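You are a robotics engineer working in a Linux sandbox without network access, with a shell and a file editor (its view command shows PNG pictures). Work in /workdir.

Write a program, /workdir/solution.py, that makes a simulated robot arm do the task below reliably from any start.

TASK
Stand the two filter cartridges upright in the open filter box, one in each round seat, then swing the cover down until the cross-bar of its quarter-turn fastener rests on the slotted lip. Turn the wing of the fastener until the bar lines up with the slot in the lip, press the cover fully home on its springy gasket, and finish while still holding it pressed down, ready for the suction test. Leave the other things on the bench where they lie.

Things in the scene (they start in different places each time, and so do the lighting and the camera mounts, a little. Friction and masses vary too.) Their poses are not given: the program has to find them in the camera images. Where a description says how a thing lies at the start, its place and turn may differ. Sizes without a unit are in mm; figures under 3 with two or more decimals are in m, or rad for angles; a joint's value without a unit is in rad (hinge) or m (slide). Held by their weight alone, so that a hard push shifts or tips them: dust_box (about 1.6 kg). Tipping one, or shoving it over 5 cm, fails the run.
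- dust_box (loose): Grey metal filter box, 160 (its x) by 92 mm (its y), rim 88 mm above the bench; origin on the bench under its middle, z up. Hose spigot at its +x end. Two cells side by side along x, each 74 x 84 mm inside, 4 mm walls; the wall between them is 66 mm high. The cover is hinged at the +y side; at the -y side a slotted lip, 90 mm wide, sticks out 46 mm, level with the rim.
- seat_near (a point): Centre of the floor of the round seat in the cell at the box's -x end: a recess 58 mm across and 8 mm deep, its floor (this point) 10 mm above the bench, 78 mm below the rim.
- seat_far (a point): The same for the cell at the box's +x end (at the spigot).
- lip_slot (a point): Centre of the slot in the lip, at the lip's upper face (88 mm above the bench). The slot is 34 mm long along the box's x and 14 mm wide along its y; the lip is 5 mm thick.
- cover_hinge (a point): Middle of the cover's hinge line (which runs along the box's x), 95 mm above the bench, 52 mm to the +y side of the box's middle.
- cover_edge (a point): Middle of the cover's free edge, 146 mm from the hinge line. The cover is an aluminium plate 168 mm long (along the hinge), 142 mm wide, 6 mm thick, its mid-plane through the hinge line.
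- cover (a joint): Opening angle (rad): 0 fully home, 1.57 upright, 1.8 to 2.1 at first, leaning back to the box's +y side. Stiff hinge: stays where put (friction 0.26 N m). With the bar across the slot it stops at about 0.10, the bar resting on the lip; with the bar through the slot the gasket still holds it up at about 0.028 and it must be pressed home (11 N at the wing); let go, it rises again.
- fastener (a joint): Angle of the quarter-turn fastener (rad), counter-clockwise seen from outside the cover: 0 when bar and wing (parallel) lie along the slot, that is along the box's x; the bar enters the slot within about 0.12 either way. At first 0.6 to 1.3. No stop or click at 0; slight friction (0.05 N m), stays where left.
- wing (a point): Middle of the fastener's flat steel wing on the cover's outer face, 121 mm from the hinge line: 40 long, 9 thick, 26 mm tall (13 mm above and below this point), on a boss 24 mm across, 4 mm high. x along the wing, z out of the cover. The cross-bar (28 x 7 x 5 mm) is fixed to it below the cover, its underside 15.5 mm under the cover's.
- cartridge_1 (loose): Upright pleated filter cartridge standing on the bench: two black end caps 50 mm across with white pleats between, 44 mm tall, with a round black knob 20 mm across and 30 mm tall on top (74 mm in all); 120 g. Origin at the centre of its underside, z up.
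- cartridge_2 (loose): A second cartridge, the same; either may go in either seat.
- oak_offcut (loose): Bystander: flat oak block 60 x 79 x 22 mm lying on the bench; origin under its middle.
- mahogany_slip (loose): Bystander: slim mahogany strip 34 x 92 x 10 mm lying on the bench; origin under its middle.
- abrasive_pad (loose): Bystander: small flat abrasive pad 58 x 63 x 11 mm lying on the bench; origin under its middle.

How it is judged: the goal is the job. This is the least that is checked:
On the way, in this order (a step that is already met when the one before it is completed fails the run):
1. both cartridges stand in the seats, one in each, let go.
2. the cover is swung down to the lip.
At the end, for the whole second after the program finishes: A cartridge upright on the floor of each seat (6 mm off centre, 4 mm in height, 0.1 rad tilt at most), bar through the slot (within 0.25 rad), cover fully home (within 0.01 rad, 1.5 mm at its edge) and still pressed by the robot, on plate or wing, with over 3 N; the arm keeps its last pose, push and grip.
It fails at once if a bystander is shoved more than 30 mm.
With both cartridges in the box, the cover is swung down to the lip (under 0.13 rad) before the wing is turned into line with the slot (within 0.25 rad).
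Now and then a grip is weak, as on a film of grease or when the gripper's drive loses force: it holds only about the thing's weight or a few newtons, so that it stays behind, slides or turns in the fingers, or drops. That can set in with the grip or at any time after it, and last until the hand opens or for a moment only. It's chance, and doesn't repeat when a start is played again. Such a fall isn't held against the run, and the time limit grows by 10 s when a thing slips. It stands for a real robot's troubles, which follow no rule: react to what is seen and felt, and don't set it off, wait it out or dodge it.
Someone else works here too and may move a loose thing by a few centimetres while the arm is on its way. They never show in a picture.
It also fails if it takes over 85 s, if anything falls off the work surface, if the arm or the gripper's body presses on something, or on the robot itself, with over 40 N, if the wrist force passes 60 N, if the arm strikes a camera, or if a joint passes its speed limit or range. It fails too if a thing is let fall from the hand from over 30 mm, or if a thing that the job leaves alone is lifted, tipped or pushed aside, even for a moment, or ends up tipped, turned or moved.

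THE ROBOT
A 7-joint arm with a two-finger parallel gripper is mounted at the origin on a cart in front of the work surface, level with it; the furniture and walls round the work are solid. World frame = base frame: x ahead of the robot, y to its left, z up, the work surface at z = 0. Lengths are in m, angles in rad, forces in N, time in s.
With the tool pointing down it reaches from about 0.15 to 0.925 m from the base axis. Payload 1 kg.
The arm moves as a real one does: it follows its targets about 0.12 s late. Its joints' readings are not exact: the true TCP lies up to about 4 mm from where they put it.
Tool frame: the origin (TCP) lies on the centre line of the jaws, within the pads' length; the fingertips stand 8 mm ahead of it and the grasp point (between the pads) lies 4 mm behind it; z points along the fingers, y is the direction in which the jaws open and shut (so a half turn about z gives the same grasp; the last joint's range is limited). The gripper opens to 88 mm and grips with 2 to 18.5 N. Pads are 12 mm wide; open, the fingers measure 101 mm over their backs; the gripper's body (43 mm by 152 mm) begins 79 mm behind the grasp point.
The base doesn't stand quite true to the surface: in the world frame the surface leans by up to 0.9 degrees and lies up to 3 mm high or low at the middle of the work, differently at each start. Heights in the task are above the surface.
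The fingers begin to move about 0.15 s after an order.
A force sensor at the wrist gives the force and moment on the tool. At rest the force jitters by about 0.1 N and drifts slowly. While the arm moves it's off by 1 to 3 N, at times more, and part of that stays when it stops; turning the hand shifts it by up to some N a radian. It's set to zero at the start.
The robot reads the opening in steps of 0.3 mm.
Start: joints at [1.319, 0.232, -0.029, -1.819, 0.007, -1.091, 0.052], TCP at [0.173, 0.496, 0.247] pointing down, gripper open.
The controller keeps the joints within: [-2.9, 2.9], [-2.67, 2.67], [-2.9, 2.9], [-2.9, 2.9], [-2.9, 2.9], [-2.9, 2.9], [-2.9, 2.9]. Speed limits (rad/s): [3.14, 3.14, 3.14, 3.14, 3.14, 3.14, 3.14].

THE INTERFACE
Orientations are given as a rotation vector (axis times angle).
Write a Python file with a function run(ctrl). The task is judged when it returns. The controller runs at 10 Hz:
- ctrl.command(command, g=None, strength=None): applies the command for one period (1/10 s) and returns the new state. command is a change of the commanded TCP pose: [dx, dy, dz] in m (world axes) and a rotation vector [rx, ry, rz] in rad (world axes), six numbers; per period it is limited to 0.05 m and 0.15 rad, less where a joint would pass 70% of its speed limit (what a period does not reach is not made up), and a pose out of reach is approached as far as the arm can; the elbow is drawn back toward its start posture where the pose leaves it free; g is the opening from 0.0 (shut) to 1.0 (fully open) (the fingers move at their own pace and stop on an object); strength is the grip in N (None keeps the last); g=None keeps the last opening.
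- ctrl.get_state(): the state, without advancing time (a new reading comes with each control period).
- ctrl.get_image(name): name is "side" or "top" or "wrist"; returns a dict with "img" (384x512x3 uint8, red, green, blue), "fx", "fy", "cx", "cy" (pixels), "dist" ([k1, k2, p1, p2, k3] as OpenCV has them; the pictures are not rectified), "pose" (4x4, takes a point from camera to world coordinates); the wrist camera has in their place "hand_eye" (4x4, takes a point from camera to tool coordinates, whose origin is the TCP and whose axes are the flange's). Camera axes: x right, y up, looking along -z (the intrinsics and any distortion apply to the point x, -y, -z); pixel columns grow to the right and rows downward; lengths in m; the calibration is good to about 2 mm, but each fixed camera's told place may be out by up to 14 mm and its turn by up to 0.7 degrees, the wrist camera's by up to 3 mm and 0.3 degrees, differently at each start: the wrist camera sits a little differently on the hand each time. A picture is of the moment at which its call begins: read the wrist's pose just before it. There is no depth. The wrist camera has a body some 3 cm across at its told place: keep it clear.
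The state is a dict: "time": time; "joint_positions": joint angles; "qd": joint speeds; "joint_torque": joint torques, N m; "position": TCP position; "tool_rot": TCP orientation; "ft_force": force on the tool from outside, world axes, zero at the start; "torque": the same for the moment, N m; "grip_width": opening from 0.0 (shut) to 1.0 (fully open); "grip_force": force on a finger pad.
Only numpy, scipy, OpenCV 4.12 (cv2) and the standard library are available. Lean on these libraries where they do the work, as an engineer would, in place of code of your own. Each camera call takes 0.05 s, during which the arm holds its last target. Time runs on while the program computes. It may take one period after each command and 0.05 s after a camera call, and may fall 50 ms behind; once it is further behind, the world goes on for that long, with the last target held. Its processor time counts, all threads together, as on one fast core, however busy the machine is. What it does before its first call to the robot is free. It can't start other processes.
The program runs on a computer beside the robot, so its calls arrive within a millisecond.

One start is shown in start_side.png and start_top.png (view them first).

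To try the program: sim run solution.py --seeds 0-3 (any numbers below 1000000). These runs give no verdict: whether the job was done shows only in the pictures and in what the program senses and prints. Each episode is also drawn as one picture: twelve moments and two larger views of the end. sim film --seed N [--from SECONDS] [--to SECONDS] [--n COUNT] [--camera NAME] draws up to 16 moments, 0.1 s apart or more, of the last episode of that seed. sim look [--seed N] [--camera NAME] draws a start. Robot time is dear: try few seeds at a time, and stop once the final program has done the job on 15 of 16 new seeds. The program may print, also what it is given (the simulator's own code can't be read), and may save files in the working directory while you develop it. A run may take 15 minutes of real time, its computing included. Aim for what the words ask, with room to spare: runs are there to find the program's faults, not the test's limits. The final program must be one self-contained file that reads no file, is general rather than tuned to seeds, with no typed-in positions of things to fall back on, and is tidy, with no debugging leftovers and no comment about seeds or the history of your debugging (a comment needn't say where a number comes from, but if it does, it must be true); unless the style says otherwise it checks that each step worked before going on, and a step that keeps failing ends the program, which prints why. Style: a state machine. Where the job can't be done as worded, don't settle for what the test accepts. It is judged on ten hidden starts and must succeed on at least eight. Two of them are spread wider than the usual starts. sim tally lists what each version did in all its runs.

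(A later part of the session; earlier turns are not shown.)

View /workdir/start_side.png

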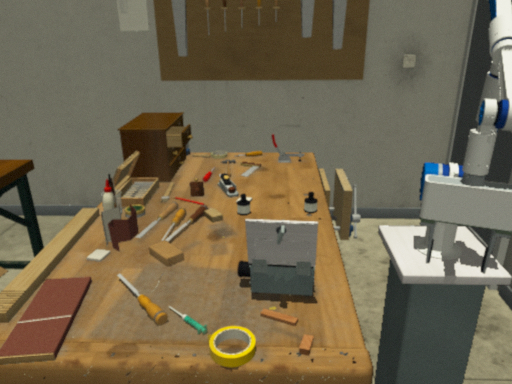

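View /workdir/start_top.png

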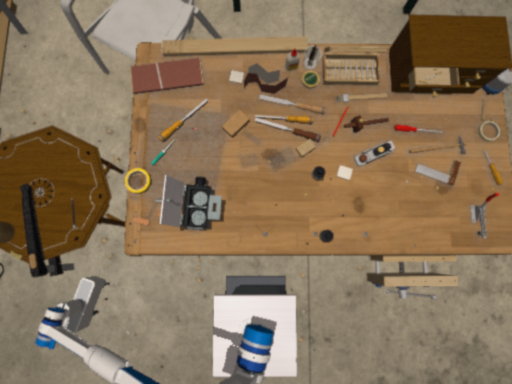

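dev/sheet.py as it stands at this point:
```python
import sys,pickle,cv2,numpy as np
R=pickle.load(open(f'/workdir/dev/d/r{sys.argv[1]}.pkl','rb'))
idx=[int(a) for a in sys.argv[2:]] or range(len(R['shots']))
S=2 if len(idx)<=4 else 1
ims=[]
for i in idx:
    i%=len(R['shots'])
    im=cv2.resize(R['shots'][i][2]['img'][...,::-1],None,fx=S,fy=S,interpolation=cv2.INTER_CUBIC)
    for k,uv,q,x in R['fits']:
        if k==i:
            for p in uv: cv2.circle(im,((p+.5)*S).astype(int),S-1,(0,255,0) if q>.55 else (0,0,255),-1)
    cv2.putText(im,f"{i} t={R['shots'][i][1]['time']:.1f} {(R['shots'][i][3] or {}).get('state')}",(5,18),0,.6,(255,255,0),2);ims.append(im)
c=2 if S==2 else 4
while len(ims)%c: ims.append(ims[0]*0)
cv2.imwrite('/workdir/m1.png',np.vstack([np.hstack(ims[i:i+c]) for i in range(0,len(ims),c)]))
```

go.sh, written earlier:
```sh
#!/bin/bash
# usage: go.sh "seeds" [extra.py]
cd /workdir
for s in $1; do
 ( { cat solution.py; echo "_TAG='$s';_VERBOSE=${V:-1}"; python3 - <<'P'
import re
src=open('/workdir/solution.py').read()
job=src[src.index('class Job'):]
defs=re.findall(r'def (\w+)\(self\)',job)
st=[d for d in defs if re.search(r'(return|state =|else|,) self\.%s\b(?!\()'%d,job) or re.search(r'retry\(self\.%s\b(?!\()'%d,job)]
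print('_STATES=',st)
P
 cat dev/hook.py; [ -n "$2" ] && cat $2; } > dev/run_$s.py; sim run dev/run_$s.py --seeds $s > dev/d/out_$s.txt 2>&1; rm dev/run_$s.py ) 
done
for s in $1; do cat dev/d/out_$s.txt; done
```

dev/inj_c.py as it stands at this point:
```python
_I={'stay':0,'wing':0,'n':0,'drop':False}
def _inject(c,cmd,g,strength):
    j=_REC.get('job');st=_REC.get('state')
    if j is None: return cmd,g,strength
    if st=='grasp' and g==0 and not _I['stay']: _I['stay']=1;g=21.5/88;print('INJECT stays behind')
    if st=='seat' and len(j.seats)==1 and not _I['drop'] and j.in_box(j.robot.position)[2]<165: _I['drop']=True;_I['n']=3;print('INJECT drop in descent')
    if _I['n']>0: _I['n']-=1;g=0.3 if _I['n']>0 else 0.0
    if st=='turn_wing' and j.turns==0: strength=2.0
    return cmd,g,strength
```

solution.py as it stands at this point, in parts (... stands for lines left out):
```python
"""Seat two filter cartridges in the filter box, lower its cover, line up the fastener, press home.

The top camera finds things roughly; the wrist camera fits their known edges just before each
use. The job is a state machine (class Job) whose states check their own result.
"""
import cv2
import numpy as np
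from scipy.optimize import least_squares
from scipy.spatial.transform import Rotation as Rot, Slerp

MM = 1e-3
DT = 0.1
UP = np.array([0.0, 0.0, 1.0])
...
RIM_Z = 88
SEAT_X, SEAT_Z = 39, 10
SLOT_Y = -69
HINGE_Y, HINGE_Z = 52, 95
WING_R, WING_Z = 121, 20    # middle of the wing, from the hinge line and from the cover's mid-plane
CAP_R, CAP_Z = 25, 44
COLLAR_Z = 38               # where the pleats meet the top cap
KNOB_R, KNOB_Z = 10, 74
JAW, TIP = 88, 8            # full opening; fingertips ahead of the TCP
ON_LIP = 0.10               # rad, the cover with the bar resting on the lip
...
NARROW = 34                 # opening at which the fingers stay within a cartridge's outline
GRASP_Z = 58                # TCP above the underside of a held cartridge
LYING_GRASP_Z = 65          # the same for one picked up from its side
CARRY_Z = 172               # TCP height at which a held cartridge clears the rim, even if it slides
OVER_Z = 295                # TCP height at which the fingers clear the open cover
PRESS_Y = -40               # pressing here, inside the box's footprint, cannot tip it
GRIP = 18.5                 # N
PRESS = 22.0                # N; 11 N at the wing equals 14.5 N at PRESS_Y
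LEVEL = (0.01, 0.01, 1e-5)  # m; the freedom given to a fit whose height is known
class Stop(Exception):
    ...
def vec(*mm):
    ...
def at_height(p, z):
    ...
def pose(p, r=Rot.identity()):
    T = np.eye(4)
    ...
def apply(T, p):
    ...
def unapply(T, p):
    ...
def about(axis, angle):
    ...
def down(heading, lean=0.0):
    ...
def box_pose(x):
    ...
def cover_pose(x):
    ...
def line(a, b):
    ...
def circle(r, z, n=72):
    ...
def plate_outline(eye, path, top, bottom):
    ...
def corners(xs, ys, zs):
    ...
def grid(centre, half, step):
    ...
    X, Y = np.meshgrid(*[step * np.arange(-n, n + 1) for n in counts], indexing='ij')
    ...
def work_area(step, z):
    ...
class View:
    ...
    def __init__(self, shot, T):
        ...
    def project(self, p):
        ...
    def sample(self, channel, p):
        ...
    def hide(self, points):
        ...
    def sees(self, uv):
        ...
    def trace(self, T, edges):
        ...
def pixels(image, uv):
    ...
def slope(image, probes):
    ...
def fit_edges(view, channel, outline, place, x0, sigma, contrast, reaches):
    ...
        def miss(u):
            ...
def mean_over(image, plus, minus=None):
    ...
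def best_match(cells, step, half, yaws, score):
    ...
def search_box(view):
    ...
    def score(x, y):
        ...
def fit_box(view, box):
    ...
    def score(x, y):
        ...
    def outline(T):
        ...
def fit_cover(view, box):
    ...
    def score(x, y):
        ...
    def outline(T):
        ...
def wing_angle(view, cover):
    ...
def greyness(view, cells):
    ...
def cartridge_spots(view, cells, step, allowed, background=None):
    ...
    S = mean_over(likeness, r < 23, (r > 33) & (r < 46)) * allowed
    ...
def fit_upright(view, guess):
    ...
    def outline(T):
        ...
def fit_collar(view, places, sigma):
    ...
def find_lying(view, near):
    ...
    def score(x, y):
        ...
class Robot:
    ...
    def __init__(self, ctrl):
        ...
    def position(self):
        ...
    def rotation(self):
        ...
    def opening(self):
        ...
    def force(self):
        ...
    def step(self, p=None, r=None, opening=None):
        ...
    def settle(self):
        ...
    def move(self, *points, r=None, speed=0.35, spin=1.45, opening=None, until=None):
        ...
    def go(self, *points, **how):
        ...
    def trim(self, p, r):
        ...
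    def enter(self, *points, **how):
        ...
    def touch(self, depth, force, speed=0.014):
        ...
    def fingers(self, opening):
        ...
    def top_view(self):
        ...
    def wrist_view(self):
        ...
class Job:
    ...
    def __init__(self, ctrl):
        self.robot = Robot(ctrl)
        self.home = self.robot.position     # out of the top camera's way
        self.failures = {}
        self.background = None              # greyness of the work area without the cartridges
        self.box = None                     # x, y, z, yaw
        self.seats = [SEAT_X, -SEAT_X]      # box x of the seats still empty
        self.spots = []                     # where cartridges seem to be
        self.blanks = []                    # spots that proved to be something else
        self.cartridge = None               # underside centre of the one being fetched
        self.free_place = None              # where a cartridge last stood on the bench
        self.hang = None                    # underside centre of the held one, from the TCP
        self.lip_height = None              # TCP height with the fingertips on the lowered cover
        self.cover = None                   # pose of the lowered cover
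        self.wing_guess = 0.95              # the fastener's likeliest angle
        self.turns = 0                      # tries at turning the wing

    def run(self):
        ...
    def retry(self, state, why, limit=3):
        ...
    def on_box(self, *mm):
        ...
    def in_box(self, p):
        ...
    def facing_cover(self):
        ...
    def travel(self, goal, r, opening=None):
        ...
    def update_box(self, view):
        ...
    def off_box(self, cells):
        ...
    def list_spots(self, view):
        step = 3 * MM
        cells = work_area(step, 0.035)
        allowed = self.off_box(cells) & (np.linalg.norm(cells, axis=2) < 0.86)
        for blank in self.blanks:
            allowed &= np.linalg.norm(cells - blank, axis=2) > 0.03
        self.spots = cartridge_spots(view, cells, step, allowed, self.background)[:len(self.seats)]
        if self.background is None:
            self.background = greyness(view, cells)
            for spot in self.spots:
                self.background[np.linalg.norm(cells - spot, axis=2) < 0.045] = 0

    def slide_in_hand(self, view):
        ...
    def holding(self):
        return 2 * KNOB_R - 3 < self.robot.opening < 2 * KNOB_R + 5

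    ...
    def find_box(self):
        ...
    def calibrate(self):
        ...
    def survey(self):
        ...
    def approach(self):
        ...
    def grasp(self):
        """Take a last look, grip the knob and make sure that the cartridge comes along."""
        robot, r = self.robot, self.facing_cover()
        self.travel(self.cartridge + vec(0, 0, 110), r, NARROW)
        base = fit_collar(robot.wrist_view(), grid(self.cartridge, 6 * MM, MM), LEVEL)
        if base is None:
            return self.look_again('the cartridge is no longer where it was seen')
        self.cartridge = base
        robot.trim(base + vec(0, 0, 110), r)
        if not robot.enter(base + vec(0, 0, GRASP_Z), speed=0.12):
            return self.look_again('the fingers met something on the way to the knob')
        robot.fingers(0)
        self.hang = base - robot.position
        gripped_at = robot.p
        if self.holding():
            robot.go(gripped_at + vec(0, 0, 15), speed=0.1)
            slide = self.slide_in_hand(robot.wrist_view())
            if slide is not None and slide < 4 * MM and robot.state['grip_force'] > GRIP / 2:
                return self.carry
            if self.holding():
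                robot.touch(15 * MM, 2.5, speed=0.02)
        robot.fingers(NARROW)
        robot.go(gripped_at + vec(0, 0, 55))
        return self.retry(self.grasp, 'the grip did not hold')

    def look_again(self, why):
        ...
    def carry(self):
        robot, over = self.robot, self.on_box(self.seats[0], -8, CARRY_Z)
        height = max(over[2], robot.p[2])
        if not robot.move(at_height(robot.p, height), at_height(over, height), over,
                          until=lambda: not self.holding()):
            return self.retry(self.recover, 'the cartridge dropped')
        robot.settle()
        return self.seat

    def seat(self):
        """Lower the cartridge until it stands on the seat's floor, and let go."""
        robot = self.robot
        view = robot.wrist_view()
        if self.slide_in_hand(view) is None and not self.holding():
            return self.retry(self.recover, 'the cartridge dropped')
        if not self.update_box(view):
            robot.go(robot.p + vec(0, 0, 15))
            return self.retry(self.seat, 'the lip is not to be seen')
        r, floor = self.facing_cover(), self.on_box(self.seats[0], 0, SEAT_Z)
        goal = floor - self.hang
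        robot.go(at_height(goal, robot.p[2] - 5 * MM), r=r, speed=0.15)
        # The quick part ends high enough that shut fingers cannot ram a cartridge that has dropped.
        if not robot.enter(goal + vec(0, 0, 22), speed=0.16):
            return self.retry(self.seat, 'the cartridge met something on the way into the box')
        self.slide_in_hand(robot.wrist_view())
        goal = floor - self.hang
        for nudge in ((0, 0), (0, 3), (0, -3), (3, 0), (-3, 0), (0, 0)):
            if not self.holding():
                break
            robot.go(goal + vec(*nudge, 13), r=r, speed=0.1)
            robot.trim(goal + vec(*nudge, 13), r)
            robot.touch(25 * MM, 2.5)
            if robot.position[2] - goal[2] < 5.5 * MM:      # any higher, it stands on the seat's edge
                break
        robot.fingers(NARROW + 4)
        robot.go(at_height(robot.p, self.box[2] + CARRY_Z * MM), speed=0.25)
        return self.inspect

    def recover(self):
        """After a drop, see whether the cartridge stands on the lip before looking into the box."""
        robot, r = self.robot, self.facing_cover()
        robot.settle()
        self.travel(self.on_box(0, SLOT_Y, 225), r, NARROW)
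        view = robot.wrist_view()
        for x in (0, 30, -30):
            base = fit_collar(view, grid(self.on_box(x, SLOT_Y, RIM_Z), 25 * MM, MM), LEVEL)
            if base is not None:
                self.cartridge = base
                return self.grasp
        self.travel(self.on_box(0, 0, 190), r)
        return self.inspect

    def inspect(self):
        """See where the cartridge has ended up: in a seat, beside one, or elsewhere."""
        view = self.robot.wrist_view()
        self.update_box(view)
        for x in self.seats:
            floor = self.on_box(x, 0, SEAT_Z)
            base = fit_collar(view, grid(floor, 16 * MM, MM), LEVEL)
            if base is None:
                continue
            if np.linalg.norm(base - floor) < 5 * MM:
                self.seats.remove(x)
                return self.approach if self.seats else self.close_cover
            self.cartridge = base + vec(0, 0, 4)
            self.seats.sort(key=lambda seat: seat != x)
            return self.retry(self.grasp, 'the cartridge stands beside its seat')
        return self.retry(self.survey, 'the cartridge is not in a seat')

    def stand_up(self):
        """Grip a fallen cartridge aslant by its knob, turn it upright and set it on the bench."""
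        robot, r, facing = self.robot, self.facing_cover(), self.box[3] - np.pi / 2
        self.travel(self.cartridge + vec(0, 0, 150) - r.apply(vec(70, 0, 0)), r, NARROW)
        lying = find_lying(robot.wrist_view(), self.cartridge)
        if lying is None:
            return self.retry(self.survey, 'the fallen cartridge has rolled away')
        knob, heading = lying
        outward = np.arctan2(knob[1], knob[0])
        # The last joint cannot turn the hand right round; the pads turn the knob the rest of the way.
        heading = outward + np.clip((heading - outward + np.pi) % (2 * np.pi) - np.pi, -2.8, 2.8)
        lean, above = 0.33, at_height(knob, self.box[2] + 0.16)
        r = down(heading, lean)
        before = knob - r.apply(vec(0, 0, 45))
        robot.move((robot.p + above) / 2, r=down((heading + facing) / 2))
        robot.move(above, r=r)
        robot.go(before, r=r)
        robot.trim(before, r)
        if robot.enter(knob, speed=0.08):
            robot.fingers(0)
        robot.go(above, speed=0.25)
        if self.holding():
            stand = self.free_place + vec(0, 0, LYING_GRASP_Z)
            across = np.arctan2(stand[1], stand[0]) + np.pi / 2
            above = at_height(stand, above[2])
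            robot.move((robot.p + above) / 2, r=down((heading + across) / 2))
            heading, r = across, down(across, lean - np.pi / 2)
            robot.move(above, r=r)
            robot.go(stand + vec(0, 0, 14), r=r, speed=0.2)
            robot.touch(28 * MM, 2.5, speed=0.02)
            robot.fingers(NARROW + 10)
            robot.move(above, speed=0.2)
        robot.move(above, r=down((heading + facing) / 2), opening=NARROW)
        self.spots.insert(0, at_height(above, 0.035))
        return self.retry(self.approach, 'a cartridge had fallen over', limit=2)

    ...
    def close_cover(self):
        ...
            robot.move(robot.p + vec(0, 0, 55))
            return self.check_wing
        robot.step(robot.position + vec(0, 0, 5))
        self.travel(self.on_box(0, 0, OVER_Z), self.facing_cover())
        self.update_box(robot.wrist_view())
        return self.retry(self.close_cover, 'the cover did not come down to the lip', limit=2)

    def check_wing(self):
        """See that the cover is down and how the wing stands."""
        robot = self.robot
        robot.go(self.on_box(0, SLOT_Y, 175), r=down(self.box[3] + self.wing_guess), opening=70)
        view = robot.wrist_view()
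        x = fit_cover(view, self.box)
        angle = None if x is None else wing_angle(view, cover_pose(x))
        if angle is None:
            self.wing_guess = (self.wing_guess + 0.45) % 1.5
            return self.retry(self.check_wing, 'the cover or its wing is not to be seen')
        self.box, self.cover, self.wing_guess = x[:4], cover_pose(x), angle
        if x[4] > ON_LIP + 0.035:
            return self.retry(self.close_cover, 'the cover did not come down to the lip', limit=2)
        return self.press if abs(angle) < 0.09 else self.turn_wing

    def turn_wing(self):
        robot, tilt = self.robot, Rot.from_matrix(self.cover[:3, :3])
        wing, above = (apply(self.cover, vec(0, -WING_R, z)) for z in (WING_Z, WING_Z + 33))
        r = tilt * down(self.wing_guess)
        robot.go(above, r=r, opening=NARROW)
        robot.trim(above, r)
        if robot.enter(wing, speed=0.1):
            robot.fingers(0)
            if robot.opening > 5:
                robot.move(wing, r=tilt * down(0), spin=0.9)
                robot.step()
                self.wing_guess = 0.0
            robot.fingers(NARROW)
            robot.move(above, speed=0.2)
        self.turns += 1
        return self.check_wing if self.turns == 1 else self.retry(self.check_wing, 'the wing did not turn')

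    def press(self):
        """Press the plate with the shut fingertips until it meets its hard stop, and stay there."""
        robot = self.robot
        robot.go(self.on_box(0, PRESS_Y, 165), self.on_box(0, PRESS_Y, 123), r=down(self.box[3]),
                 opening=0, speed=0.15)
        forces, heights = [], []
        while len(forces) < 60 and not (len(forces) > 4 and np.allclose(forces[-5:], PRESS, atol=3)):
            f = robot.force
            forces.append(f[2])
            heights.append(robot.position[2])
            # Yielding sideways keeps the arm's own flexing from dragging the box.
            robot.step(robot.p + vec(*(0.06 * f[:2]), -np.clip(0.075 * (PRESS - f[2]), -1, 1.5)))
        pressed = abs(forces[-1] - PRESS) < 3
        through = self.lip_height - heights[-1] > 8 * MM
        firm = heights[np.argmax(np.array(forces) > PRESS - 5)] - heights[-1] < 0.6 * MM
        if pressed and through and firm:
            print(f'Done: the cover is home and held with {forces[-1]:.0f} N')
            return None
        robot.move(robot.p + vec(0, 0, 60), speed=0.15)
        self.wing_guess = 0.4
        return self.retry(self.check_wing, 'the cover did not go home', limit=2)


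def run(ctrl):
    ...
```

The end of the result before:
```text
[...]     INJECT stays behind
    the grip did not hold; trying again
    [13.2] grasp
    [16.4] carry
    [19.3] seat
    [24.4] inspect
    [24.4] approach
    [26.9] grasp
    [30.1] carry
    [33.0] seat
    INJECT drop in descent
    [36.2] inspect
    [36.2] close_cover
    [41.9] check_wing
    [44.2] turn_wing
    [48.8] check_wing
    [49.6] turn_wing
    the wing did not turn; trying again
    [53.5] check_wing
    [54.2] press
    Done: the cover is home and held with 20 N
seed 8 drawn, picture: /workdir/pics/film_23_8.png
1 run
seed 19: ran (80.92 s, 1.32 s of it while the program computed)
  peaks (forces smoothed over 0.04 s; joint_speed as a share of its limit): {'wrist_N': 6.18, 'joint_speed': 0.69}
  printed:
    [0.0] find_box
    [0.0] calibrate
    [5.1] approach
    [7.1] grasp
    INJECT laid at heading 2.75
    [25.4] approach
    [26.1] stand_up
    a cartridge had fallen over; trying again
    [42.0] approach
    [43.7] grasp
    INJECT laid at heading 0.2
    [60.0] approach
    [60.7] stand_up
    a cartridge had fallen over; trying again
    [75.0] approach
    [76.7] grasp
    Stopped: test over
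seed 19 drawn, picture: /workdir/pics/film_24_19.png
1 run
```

```bash
cd /workdir; python3 - <<'E'
s=open('solution.py').read()
def rep(a,b):
    global s
    assert s.count(a)==1,(s.count(a),a)
    s=s.replace(a,b)
rep("return 2 * KNOB_R - 3 < self.robot.opening < 2 * KNOB_R + 5","return self.robot.opening > 2 * KNOB_R - 3")
rep('''        for blank in self.blanks:
            allowed &= np.linalg.norm(cells - blank, axis=2) > 0.03
''','''        allowed &= sum(np.linalg.norm(cells - blank, axis=2) < 0.03 for blank in self.blanks) < 2
''')
rep("# spots that proved to be something else","# spots where a close look found none")
rep('''        self.wing_guess = 0.95              # the fastener's likeliest angle
        self.turns = 0                      # tries at turning the wing
''','''        self.wing = None                    # the fastener's angle as last seen
        self.wing_view = 0.95               # the hand's heading on the box for looking at the wing
''')
a=s.index("    def check_wing(self):");b=s.index("    def press(self):")
s=s[:a]+'''    def check_wing(self):
        """See that the cover is down and how the wing stands."""
        robot = self.robot
        robot.go(self.on_box(0, SLOT_Y, 175), r=down(self.box[3] + self.wing_view), opening=70)
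        view = robot.wrist_view()
        x = fit_cover(view, self.box)
        angle = None if x is None else wing_angle(view, cover_pose(x))
        if angle is None:
            self.wing_view = (self.wing_view + 0.55) % 1.4
            return self.retry(self.check_wing, 'the cover or its wing is not to be seen')
        if x[4] > ON_LIP + 0.035:
            return self.retry(self.close_cover, 'the cover did not come down to the lip', limit=2)
        tried = self.wing is not None
        self.box, self.cover, self.wing = x[:4], cover_pose(x), angle
        if abs(angle) < 0.07:
            return self.press
        return self.retry(self.turn_wing, 'the wing is not in line with the slot') if tried else self.turn_wing

    def turn_wing(self):
        robot, tilt = self.robot, Rot.from_matrix(self.cover[:3, :3])
        wing, above = (apply(self.cover, vec(0, -WING_R, z)) for z in (WING_Z, WING_Z + 33))
        r = tilt * down(self.wing)
        robot.go(above, r=r, opening=NARROW)
        robot.trim(above, r)
        if robot.enter(wing, speed=0.1):
            robot.fingers(0)
            if robot.opening > 5:
                robot.move(wing, r=tilt * down(0), spin=0.9)
                robot.step()
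            robot.fingers(NARROW)
            robot.move(above, speed=0.2)
        self.wing_view = 0.0
        return self.check_wing

'''+s[b:]
rep("        self.wing_guess = 0.4\n","        self.wing_view = 0.4\n")
rep("The job is a state machine (class Job) whose","The job is a state machine whose")
open('solution.py','w').write(s)
E
cat > dev/rim.py <<'E'
_fb=fit_box;_S={'n':0}
def fit_box(view,box):
    x=_fb(view,box)
    if _REC.get('state')=='seat' and _S['n']==0:
        _S['n']=1;x=x+np.r_[about('z',x[3]).apply(vec(3,9,0)),0];print('INJECT box error')
    return x
E
V=0 dev/go.sh 11 dev/rim.py; awk 'length>112' solution.py; wc -l solution.py
```

```text
seed 11: ran (56.24 s, 0.29 s of it while the program computed)
  peaks (forces smoothed over 0.04 s; joint_speed as a share of its limit): {'wrist_N': 23.64, 'joint_speed': 0.44}
  printed:
    [0.0] find_box
    [0.0] calibrate
    [5.3] approach
    [7.1] grasp
    [10.4] carry
    [12.8] seat
    INJECT box error
    [25.6] inspect
    [25.6] approach
    [27.5] grasp
    [30.3] carry
    [32.7] seat
    [37.9] inspect
    [37.9] close_cover
    [43.3] check_wing
    [45.7] turn_wing
    [50.9] check_wing
    [51.7] press
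    Done: the cover is home and held with 21 N
seed 11 drawn, picture: /workdir/pics/film_25_11.png
1 run
887 solution.py
```

```bash
cd /workdir; python3 dev/sheet.py 11 7 8 13 14; python3 - <<'E'
import pickle,numpy as np
np.set_printoptions(precision=2,suppress=True,linewidth=170)
R=pickle.load(open('dev/d/r11.pkl','rb'))
for k,uv,q,x in R['fits']: print(k,R['shots'][k][3]['state'],round(q,2),x*1e3)
L=[s for c,g,s in R['log'] if 14<s['time']<25.6]
for a,b,c in zip(L,L[1:],L[2:]):
    if b['ft_force'][2]>max(a['ft_force'][2],c['ft_force'][2],2): print(round(b['time'],1),b['position']*1e3,b['ft_force'])
E
```

View /workdir/m1.png

```text
1 calibrate 0.98 [ 617.28  118.48   -1.51 -340.27]
2 calibrate 0.98 [ 619.35  120.7    -3.33 -339.86]
3 approach 0.96 [ 501.31 -304.74   -4.  ]
4 grasp 1.0 [ 501.64 -303.94   -4.  ]
5 grasp 1.0 [ 503.03 -304.76   12.25]
6 seat 1.0 [654.7   99.15 113.06]
6 seat 0.96 [ 619.57  120.53   -2.81 -340.49]
7 seat 1.0 [662.41 114.94  29.89]
8 inspect 0.97 [ 619.56  120.61   -2.84 -342.03]
8 inspect 0.86 [653.97 107.68   7.16]
9 approach 0.96 [ 353.45 -280.48   -4.36]
10 grasp 1.0 [ 353.79 -279.8    -4.36]
11 grasp 1.0 [ 354.81 -280.31   11.6 ]
12 seat 1.0 [581.21 124.95 112.19]
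12 seat 0.97 [ 619.01  119.7    -3.1  -341.6 ]
13 seat 1.0 [582.34 132.78  28.86]
14 inspect 0.97 [ 618.76  119.91   -3.06 -340.11]
14 inspect 1.0 [581.5  132.69   6.94]
15 check_wing 0.81 [ 618.02  121.29   -5.71 -340.12  105.14]
16 check_wing 0.78 [ 618.69  122.32   -5.46 -346.57  102.93]
15.8 [660.71 116.06  70.12] [-2.45  0.38  5.19]
17.2 [661.66 119.19  70.07] [-2.77  0.37  6.25]
18.5 [661.22 112.35  70.07] [-3.18  0.84  6.25]
20.6 [663.99 116.63  70.21] [-2.17  0.96  4.52]
22.3 [658.67 116.86  70.02] [-1.55 -0.02  4.24]
24.1 [661.37 115.35  70.08] [-3.28  0.63  6.04]
```

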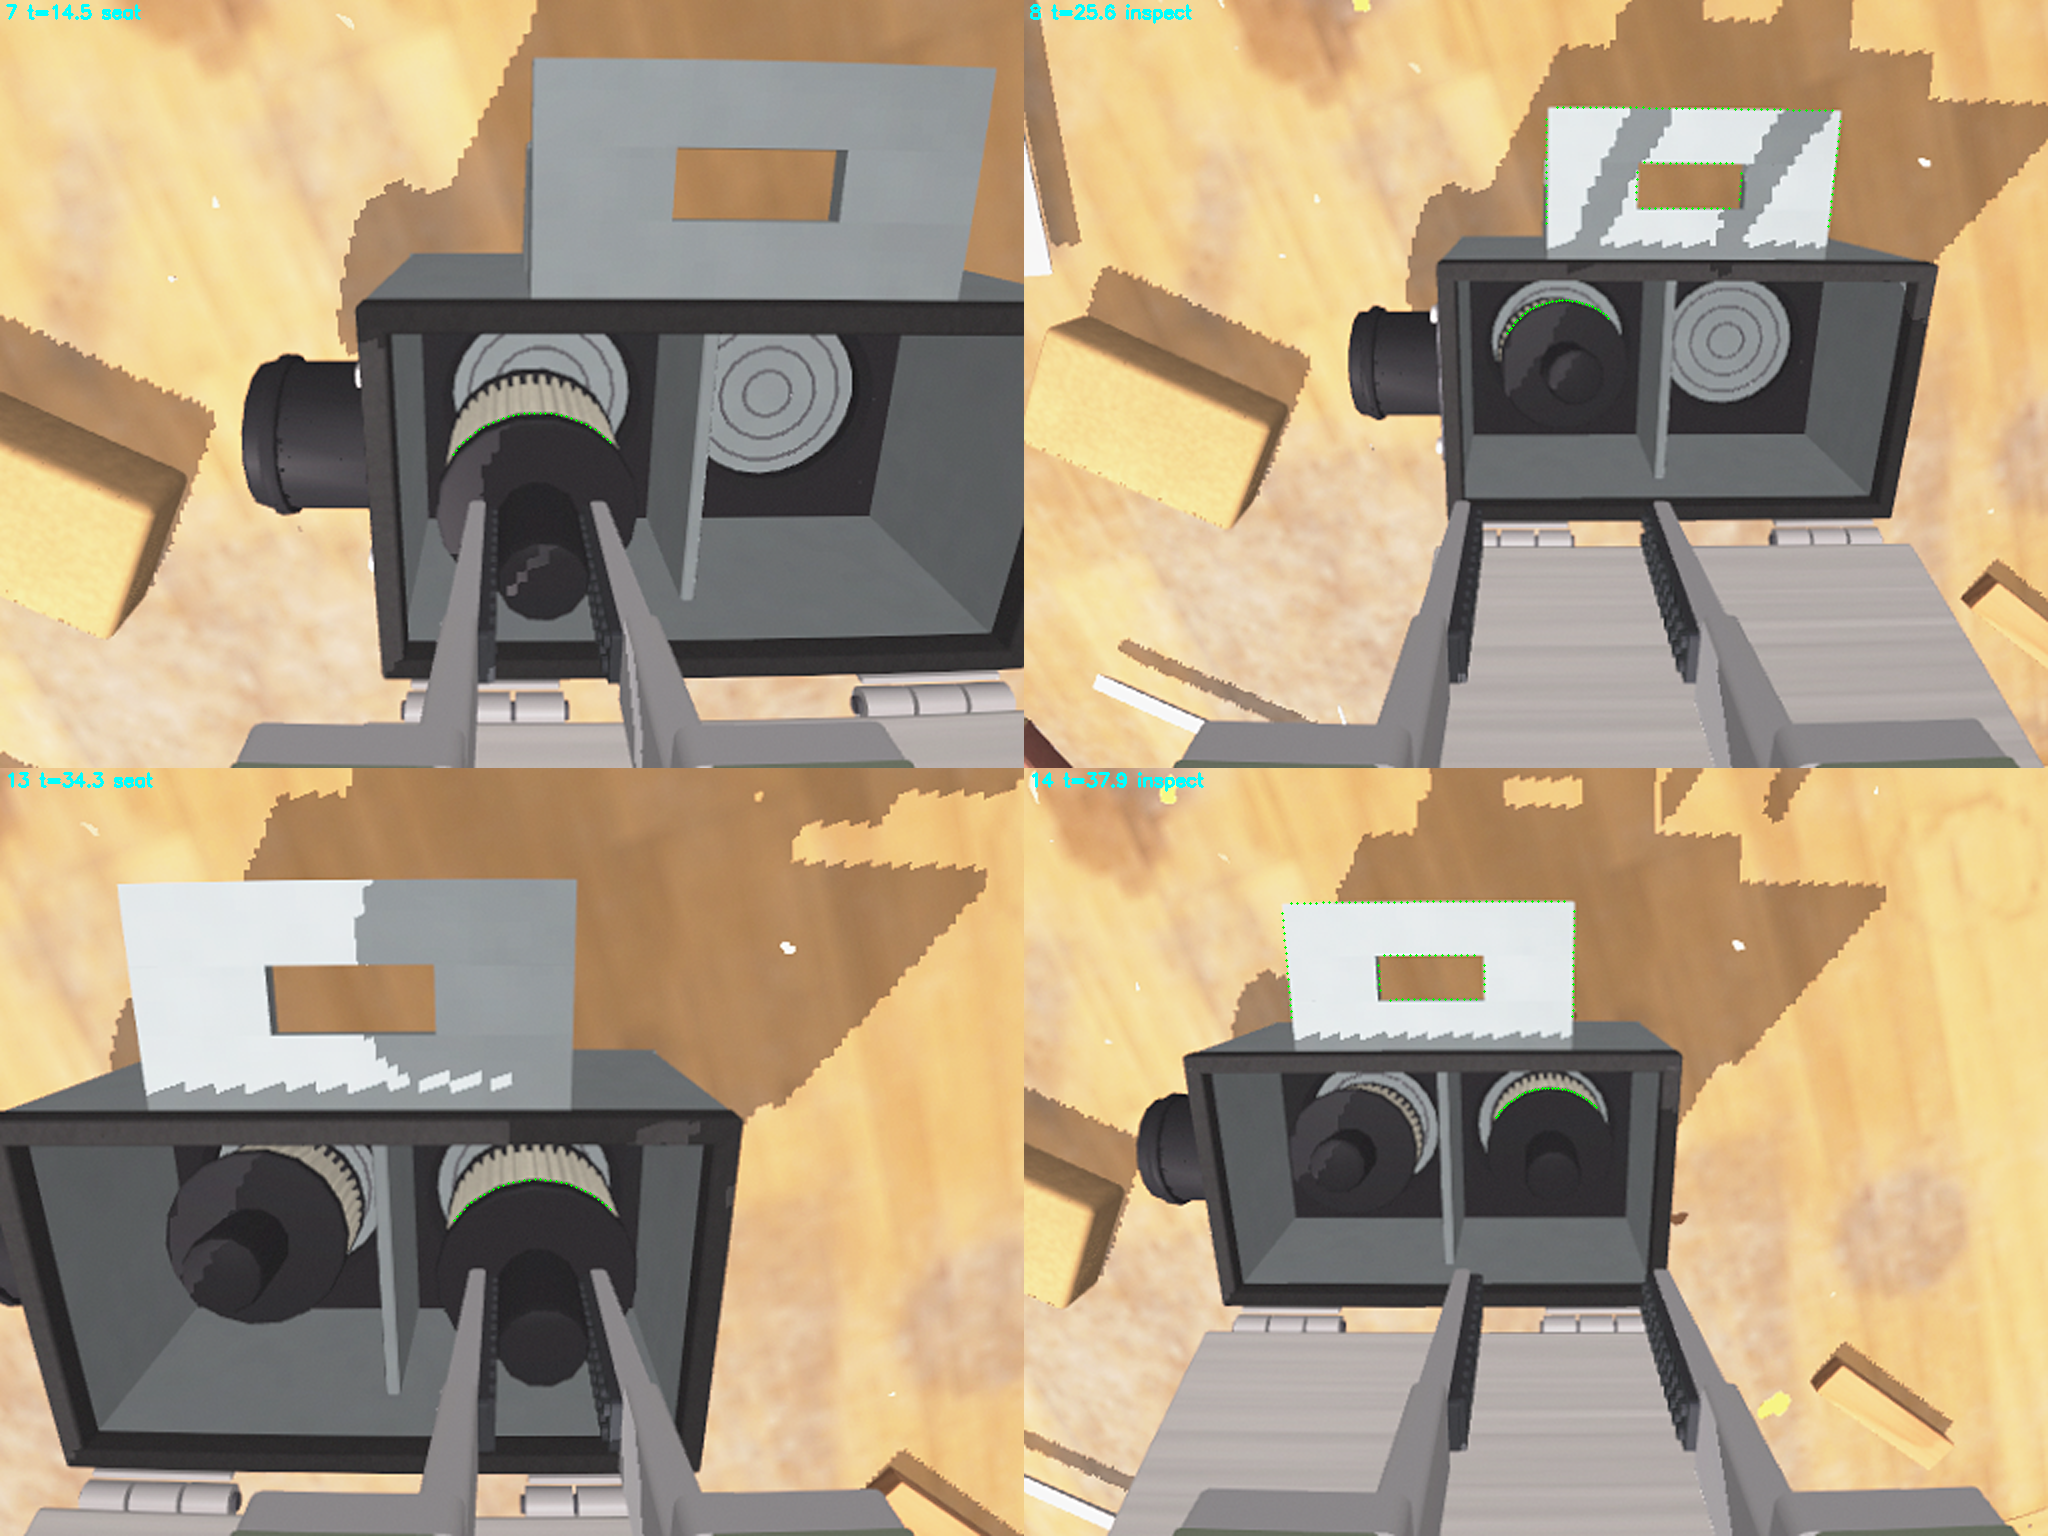

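```bash
cd /workdir; python3 - <<'E'
s=open('solution.py').read()
def rep(a,b):
    global s
    assert s.count(a)==1,(s.count(a),a)
    s=s.replace(a,b)
a=s.index("        for nudge in ((0, 0)");b=s.index("    def recover(self):")
s=s[:a]+'''        for nudge in ((0, 0), (0, 3), (0, -3), (3, 0), (-3, 0)):
            if not self.holding():
                return self.retry(self.recover, 'the cartridge dropped')
            robot.go(goal + vec(*nudge, 13), r=r, speed=0.1)
            robot.trim(goal + vec(*nudge, 13), r)
            touched = robot.touch(25 * MM, 2.5)
            # On the seat's edge it would stand 8 mm higher.
            if touched and self.holding() and robot.position[2] - goal[2] < 5 * MM:
                self.felt_floor = True
                robot.fingers(NARROW + 4)
                robot.go(at_height(robot.p, self.box[2] + CARRY_Z * MM), speed=0.25)
                return self.inspect
        return self.retry(self.set_down, 'the cartridge does not go into its seat', limit=1)

    def set_down(self):
        """Take a cartridge that may be askew out of the box, and stand it on the bench to start afresh."""
        robot, stand = self.robot, self.free_place - self.hang
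        height = self.box[2] + CARRY_Z * MM
        robot.go(at_height(robot.p, height), speed=0.15)
        robot.go(at_height(stand, height))
        if not (self.holding() and robot.enter(stand + vec(0, 0, 22), speed=0.16)):
            return self.retry(self.recover, 'the cartridge dropped')
        robot.touch(40 * MM, 2.5, speed=0.02)
        robot.fingers(NARROW + 10)
        self.spots.insert(0, self.free_place)
        return self.approach

'''+s[b:]
a=s.index("    def inspect(self):");b=s.index("    def stand_up(self):")
s=s[:a]+'''    def inspect(self):
        """See where the cartridge has ended up.

        One that leans on a seat's edge looks much like a seated one, so only a cartridge that was
        felt to reach the floor counts as seated.
        """
        view = self.robot.wrist_view()
        self.update_box(view)
        for x in self.seats:
            floor = self.on_box(x, 0, SEAT_Z)
            base = fit_collar(view, grid(floor, 16 * MM, MM), LEVEL)
            if base is None:
                continue
            felt, self.felt_floor = self.felt_floor, False
            if felt and np.linalg.norm(base - floor) < 5 * MM:
                self.seats.remove(x)
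                return self.approach if self.seats else self.close_cover
            self.cartridge = base + vec(0, 0, 5)
            return self.retry(self.grasp, 'the cartridge may be leaning in its cell')
        return self.retry(self.recover if self.felt_floor else self.survey, 'the cartridge is not in the box')

'''+s[b:]
rep('''                return self.carry
''','''                in_cell = not self.off_box(base) and self.in_box(base)[2] < RIM_Z / 2
                return self.set_down if in_cell else self.carry
''')
rep("        self.lip_height = None ","        self.felt_floor = False             # the one just let go was felt to reach its seat's floor\n        self.lip_height = None ")
rep('''        robot.settle()
        self.travel(self.on_box(0, SLOT_Y, 225), r, NARROW)''','''        robot.fingers(NARROW)
        robot.settle()
        self.travel(self.on_box(0, SLOT_Y, 225), r)''')
open('solution.py','w').write(s)
E
cat > dev/rim2.py <<'E'
_fb=fit_box;_S={'n':0,'drop':False,'k':0}
def fit_box(view,box):
    x=_fb(view,box)
    if _REC.get('state')=='seat' and _S['n']==0:
        _S['n']=1;x=x+np.r_[about('z',x[3]).apply(vec(*_OFF,0)),0];print('INJECT box error')
    return x
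def _inject(c,cmd,g,strength):
    j=_REC.get('job');st=_REC.get('state')
    if st=='seat' and not _S['drop'] and j.in_box(j.robot.position)[2]<150: _S['drop']=True;_S['k']=3;print('INJECT drop in descent')
    if _S['k']>0: _S['k']-=1;g=0.3 if _S['k']>0 else 0.0
    return cmd,g,strength
E
{ cat dev/rim2.py; echo "_OFF=(3,9)"; } > dev/rim2a.py; { cat dev/rim2.py; echo "_OFF=(-7,-5)"; } > dev/rim2b.py
V=0 dev/go.sh 12 dev/rim2a.py; V=0 dev/go.sh 14 dev/rim2b.py
```

```text
seed 12: ran (74.82 s, 0.32 s of it while the program computed)
  peaks (forces smoothed over 0.04 s; joint_speed as a share of its limit): {'wrist_N': 24.15, 'joint_speed': 0.45}
  printed:
    [0.0] find_box
    [0.0] calibrate
    [5.2] approach
    [7.3] grasp
    [10.6] carry
    [13.0] seat
    INJECT box error
    INJECT drop in descent
    the cartridge dropped; trying again
    [14.8] recover
    [17.8] inspect
    the cartridge may be leaning in its cell; trying again
    [17.8] grasp
    [21.1] set_down
    [27.6] approach
    [28.5] grasp
    the grip did not hold; trying again
    [33.6] grasp
    [36.8] carry
    [39.4] seat
    [44.5] inspect
    [44.5] approach
    [46.4] grasp
    [49.2] carry
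    [51.5] seat
    [56.7] inspect
    [56.7] close_cover
    [62.5] check_wing
    [64.9] turn_wing
    [69.4] check_wing
    [70.1] press
    Done: the cover is home and held with 21 N
seed 12 drawn, picture: /workdir/pics/film_26_12.png
1 run
seed 14: ran (68.1 s, 0.3 s of it while the program computed)
  peaks (forces smoothed over 0.04 s; joint_speed as a share of its limit): {'wrist_N': 23.6, 'joint_speed': 0.47}
  printed:
    [0.0] find_box
    [0.0] calibrate
    [5.4] approach
    [7.0] grasp
    [10.3] carry
    [12.4] seat
    INJECT box error
    INJECT drop in descent
    the cartridge dropped; trying again
    [14.1] recover
    [17.1] inspect
    the cartridge may be leaning in its cell; trying again
    [17.1] grasp
    [20.4] set_down
    [26.1] approach
    [27.1] grasp
    [30.3] carry
    [32.4] seat
    [37.4] inspect
    [37.4] approach
    [39.3] grasp
    [42.5] carry
    [44.8] seat
    [49.9] inspect
    [49.9] close_cover
    [55.5] check_wing
    [57.9] turn_wing
    [62.6] check_wing
    [63.4] press
    Done: the cover is home and held with 21 N
seed 14 drawn, picture: /workdir/pics/film_27_14.png
1 run
```

```bash
cd /workdir; python3 - <<'E'
import pickle,numpy as np
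np.set_printoptions(precision=2,suppress=True,linewidth=170)
R=pickle.load(open('dev/d/r12.pkl','rb'))
for k,uv,q,x in R['fits']: print(k,R['shots'][k][3]['state'],round(q,2),x*1e3,R['shots'][k][1]['position']*1e3,R['shots'][k][1]['grip_force'])
for c,g,s in R['log']:
    if 30<s['time']<33: print(f"{s['time']:.2f}",g,s['position']*1e3,s['ft_force'],round(s['grip_width']*88,1),round(s['grip_force'],1))
E
python3 dev/sheet.py 12 8 9 10 11 12 13 14 15 16 17 19 25
```

View /workdir/m1.png

```text
1 calibrate 0.97 [ 584.97  161.36    3.62 -235.75] [493.45  53.79 190.23] 0.0
2 calibrate 1.0 [ 584.62  160.43    3.15 -234.47] [582.99 152.87 193.65] 0.0
3 approach 0.99 [ 482.74 -351.11    3.86] [ 478.6  -316.21  152.42] 0.0
4 grasp 0.97 [ 482.81 -350.59    3.86] [ 482.68 -351.57  113.72] 0.0
5 grasp 1.0 [ 483.49 -351.04   20.49] [ 482.77 -350.61   76.82] 18.49678337574005
6 seat 1.0 [621.18 143.07 119.68] [620.42 143.65 175.62] 18.496850430965424
6 seat 0.92 [ 584.99  160.43    2.8  -239.47] [620.42 143.65 175.62] 18.496850430965424
9 inspect 1.0 [ 584.32  160.29    2.75 -237.33] [589.8  168.45 193.07] 0.0
9 inspect 0.91 [623.23 151.86  12.75] [589.8  168.45 193.07] 0.0
10 grasp 0.94 [622.27 151.83  17.75] [623.36 150.48 127.63] 0.0
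11 grasp 0.97 [624.46 151.12  30.31] [622.1  151.76  91.19] 17.416408360004425
12 approach 1.0 [ 486.39 -348.03    3.91] [ 486.8  -331.65  152.24] 0.0
13 grasp 1.0 [ 486.27 -347.55    3.91] [ 487.06 -347.95  114.36] 0.0
14 grasp 1.0 [ 486.28 -347.75    5.75] [ 485.56 -347.46   76.68] 3.426005356013775
15 grasp 1.0 [ 487.87 -347.59    3.91] [ 486.9  -347.54  114.45] 0.0
16 grasp 1.0 [ 488.4  -347.78   19.59] [ 487.65 -347.64   77.08] 18.48486363887787
17 seat 1.0 [621.38 142.45 117.66] [620.58 142.59 175.3 ] 18.48451405763626
17 seat 0.95 [ 584.97  160.38    2.93 -238.66] [620.58 142.59 175.3 ] 18.48451405763626
18 seat 1.0 [622.97 151.05  35.35] [622.19 151.2   92.91] 18.484468460083008
19 inspect 0.97 [ 584.83  160.53    2.75 -238.96] [622.09 151.55 174.68] 0.0
19 inspect 0.97 [622.43 151.16  12.75] [622.09 151.55 174.68] 0.0
20 approach 1.0 [ 388.44 -255.9     1.97] [ 389.21 -223.45  153.5 ] 0.0
21 grasp 0.97 [ 388.56 -255.44    1.97] [ 388.6  -256.1   111.52] 0.0
22 grasp 1.0 [ 388.87 -255.81   18.67] [ 388.07 -255.24   75.05] 18.4988871216774
23 seat 1.0 [545.62 160.81 119.02] [544.84 161.48 175.21] 18.499684631824493
23 seat 0.99 [ 584.23  159.64    4.02 -236.89] [544.84 161.48 175.21] 18.499684631824493
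24 seat 1.0 [546.41 168.68  36.4 ] [545.58 169.41  92.46] 18.499460220336914
25 inspect 0.98 [ 584.27  159.7     3.85 -238.92] [545.55 169.67 175.77] 0.0
25 inspect 0.97 [545.99 168.57  13.85] [545.55 169.67 175.77] 0.0
26 check_wing 0.83 [ 583.45  160.76    1.09 -238.72   98.22] [566.94  92.23 177.37] 0.0
27 check_wing 0.78 [ 584.23  161.46    1.39 -237.93   90.88] [567.8   93.62 176.4 ] 0.0
30.02 None [ 485.91 -347.37   68.89] [ 0.89  0.53 -0.68] 33.9 0.0
30.12 None [ 485.64 -347.21   63.02] [ 0.17  0.3  -0.21] 33.9 0.0
30.22 None [ 485.92 -347.42   61.9 ] [0.22 0.29 0.11] 33.9 0.0
30.32 None [ 486.12 -347.56   61.9 ] [ 0.16  0.39 -0.15] 33.9 0.0
30.42 0.0 [ 486.19 -347.59   61.89] [0.18 0.02 0.21] 33.9 0.0
30.52 None [ 486.22 -347.59   61.88] [0.13 0.3  0.06] 29.9 0.0
30.62 None [ 486.07 -347.6    61.82] [-0.06  0.35  0.16] 19.6 18.5
30.72 None [ 486.09 -347.6    61.81] [0.13 0.3  0.81] 19.6 18.5
30.82 None [ 485.98 -347.49   61.81] [ 0.21  0.47 -0.82] 19.6 6.1
30.92 None [ 485.16 -346.69   64.2 ] [ 0.71  0.01 -0.61] 20.0 3.5
31.02 None [ 485.01 -346.65   70.39] [ 0.23  0.44 -0.7 ] 20.0 3.4
31.12 None [ 485.59 -347.06   75.32] [0.26 0.33 0.04] 19.6 3.4
31.22 None [ 485.65 -347.37   76.63] [ 0.04  0.31 -0.15] 19.6 3.4
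31.32 None [ 485.56 -347.46   76.68] [-0.03  0.34 -0.07] 19.6 3.4
31.47 None [ 485.79 -347.43   76.76] [-0.12  0.15  0.06] 19.6 3.4
31.57 None [ 486.08 -347.64   76.77] [-0.42  0.18  0.89] 19.6 3.4
31.67 None [ 486.68 -348.06   75.99] [-0.34  0.11  0.78] 19.6 3.4
31.77 None [ 487.2  -348.35   74.08] [0.14 0.14 0.68] 19.6 3.4
31.87 None [ 486.93 -348.1    71.61] [-0.11  0.42  0.61] 19.6 3.4
31.97 None [ 486.67 -347.86   69.28] [0.06 0.16 0.6 ] 20.0 3.4
32.07 None [ 486.62 -347.73   67.21] [0.01 0.32 0.86] 20.0 3.4
32.17 None [ 486.63 -347.7    65.23] [ 0.45 -0.21  0.79] 20.0 3.4
32.27 None [ 486.55 -347.61   63.41] [ 0.39 -0.02  0.87] 20.0 3.4
32.37 0.38636363636363635 [ 486.46 -347.54   62.31] [ 0.4  -0.15  0.38] 20.0 3.4
32.47 None [ 486.2  -347.47   61.95] [0.29 0.08 0.02] 23.9 0.0
32.57 None [ 485.94 -347.44   61.8 ] [ 0.41  0.18 -0.07] 32.6 0.0
32.67 None [ 485.88 -347.52   61.8 ] [0.49 0.2  0.13] 33.9 0.0
32.77 None [ 485.84 -347.58   61.81] [ 0.18  0.18 -0.09] 33.9 0.0
32.87 None [ 485.65 -347.14   61.89] [ 0.5   0.38 -0.21] 33.9 0.0
32.97 None [ 484.31 -346.22   66.58] [-0.42  0.36 -0.36] 33.9 0.0
```

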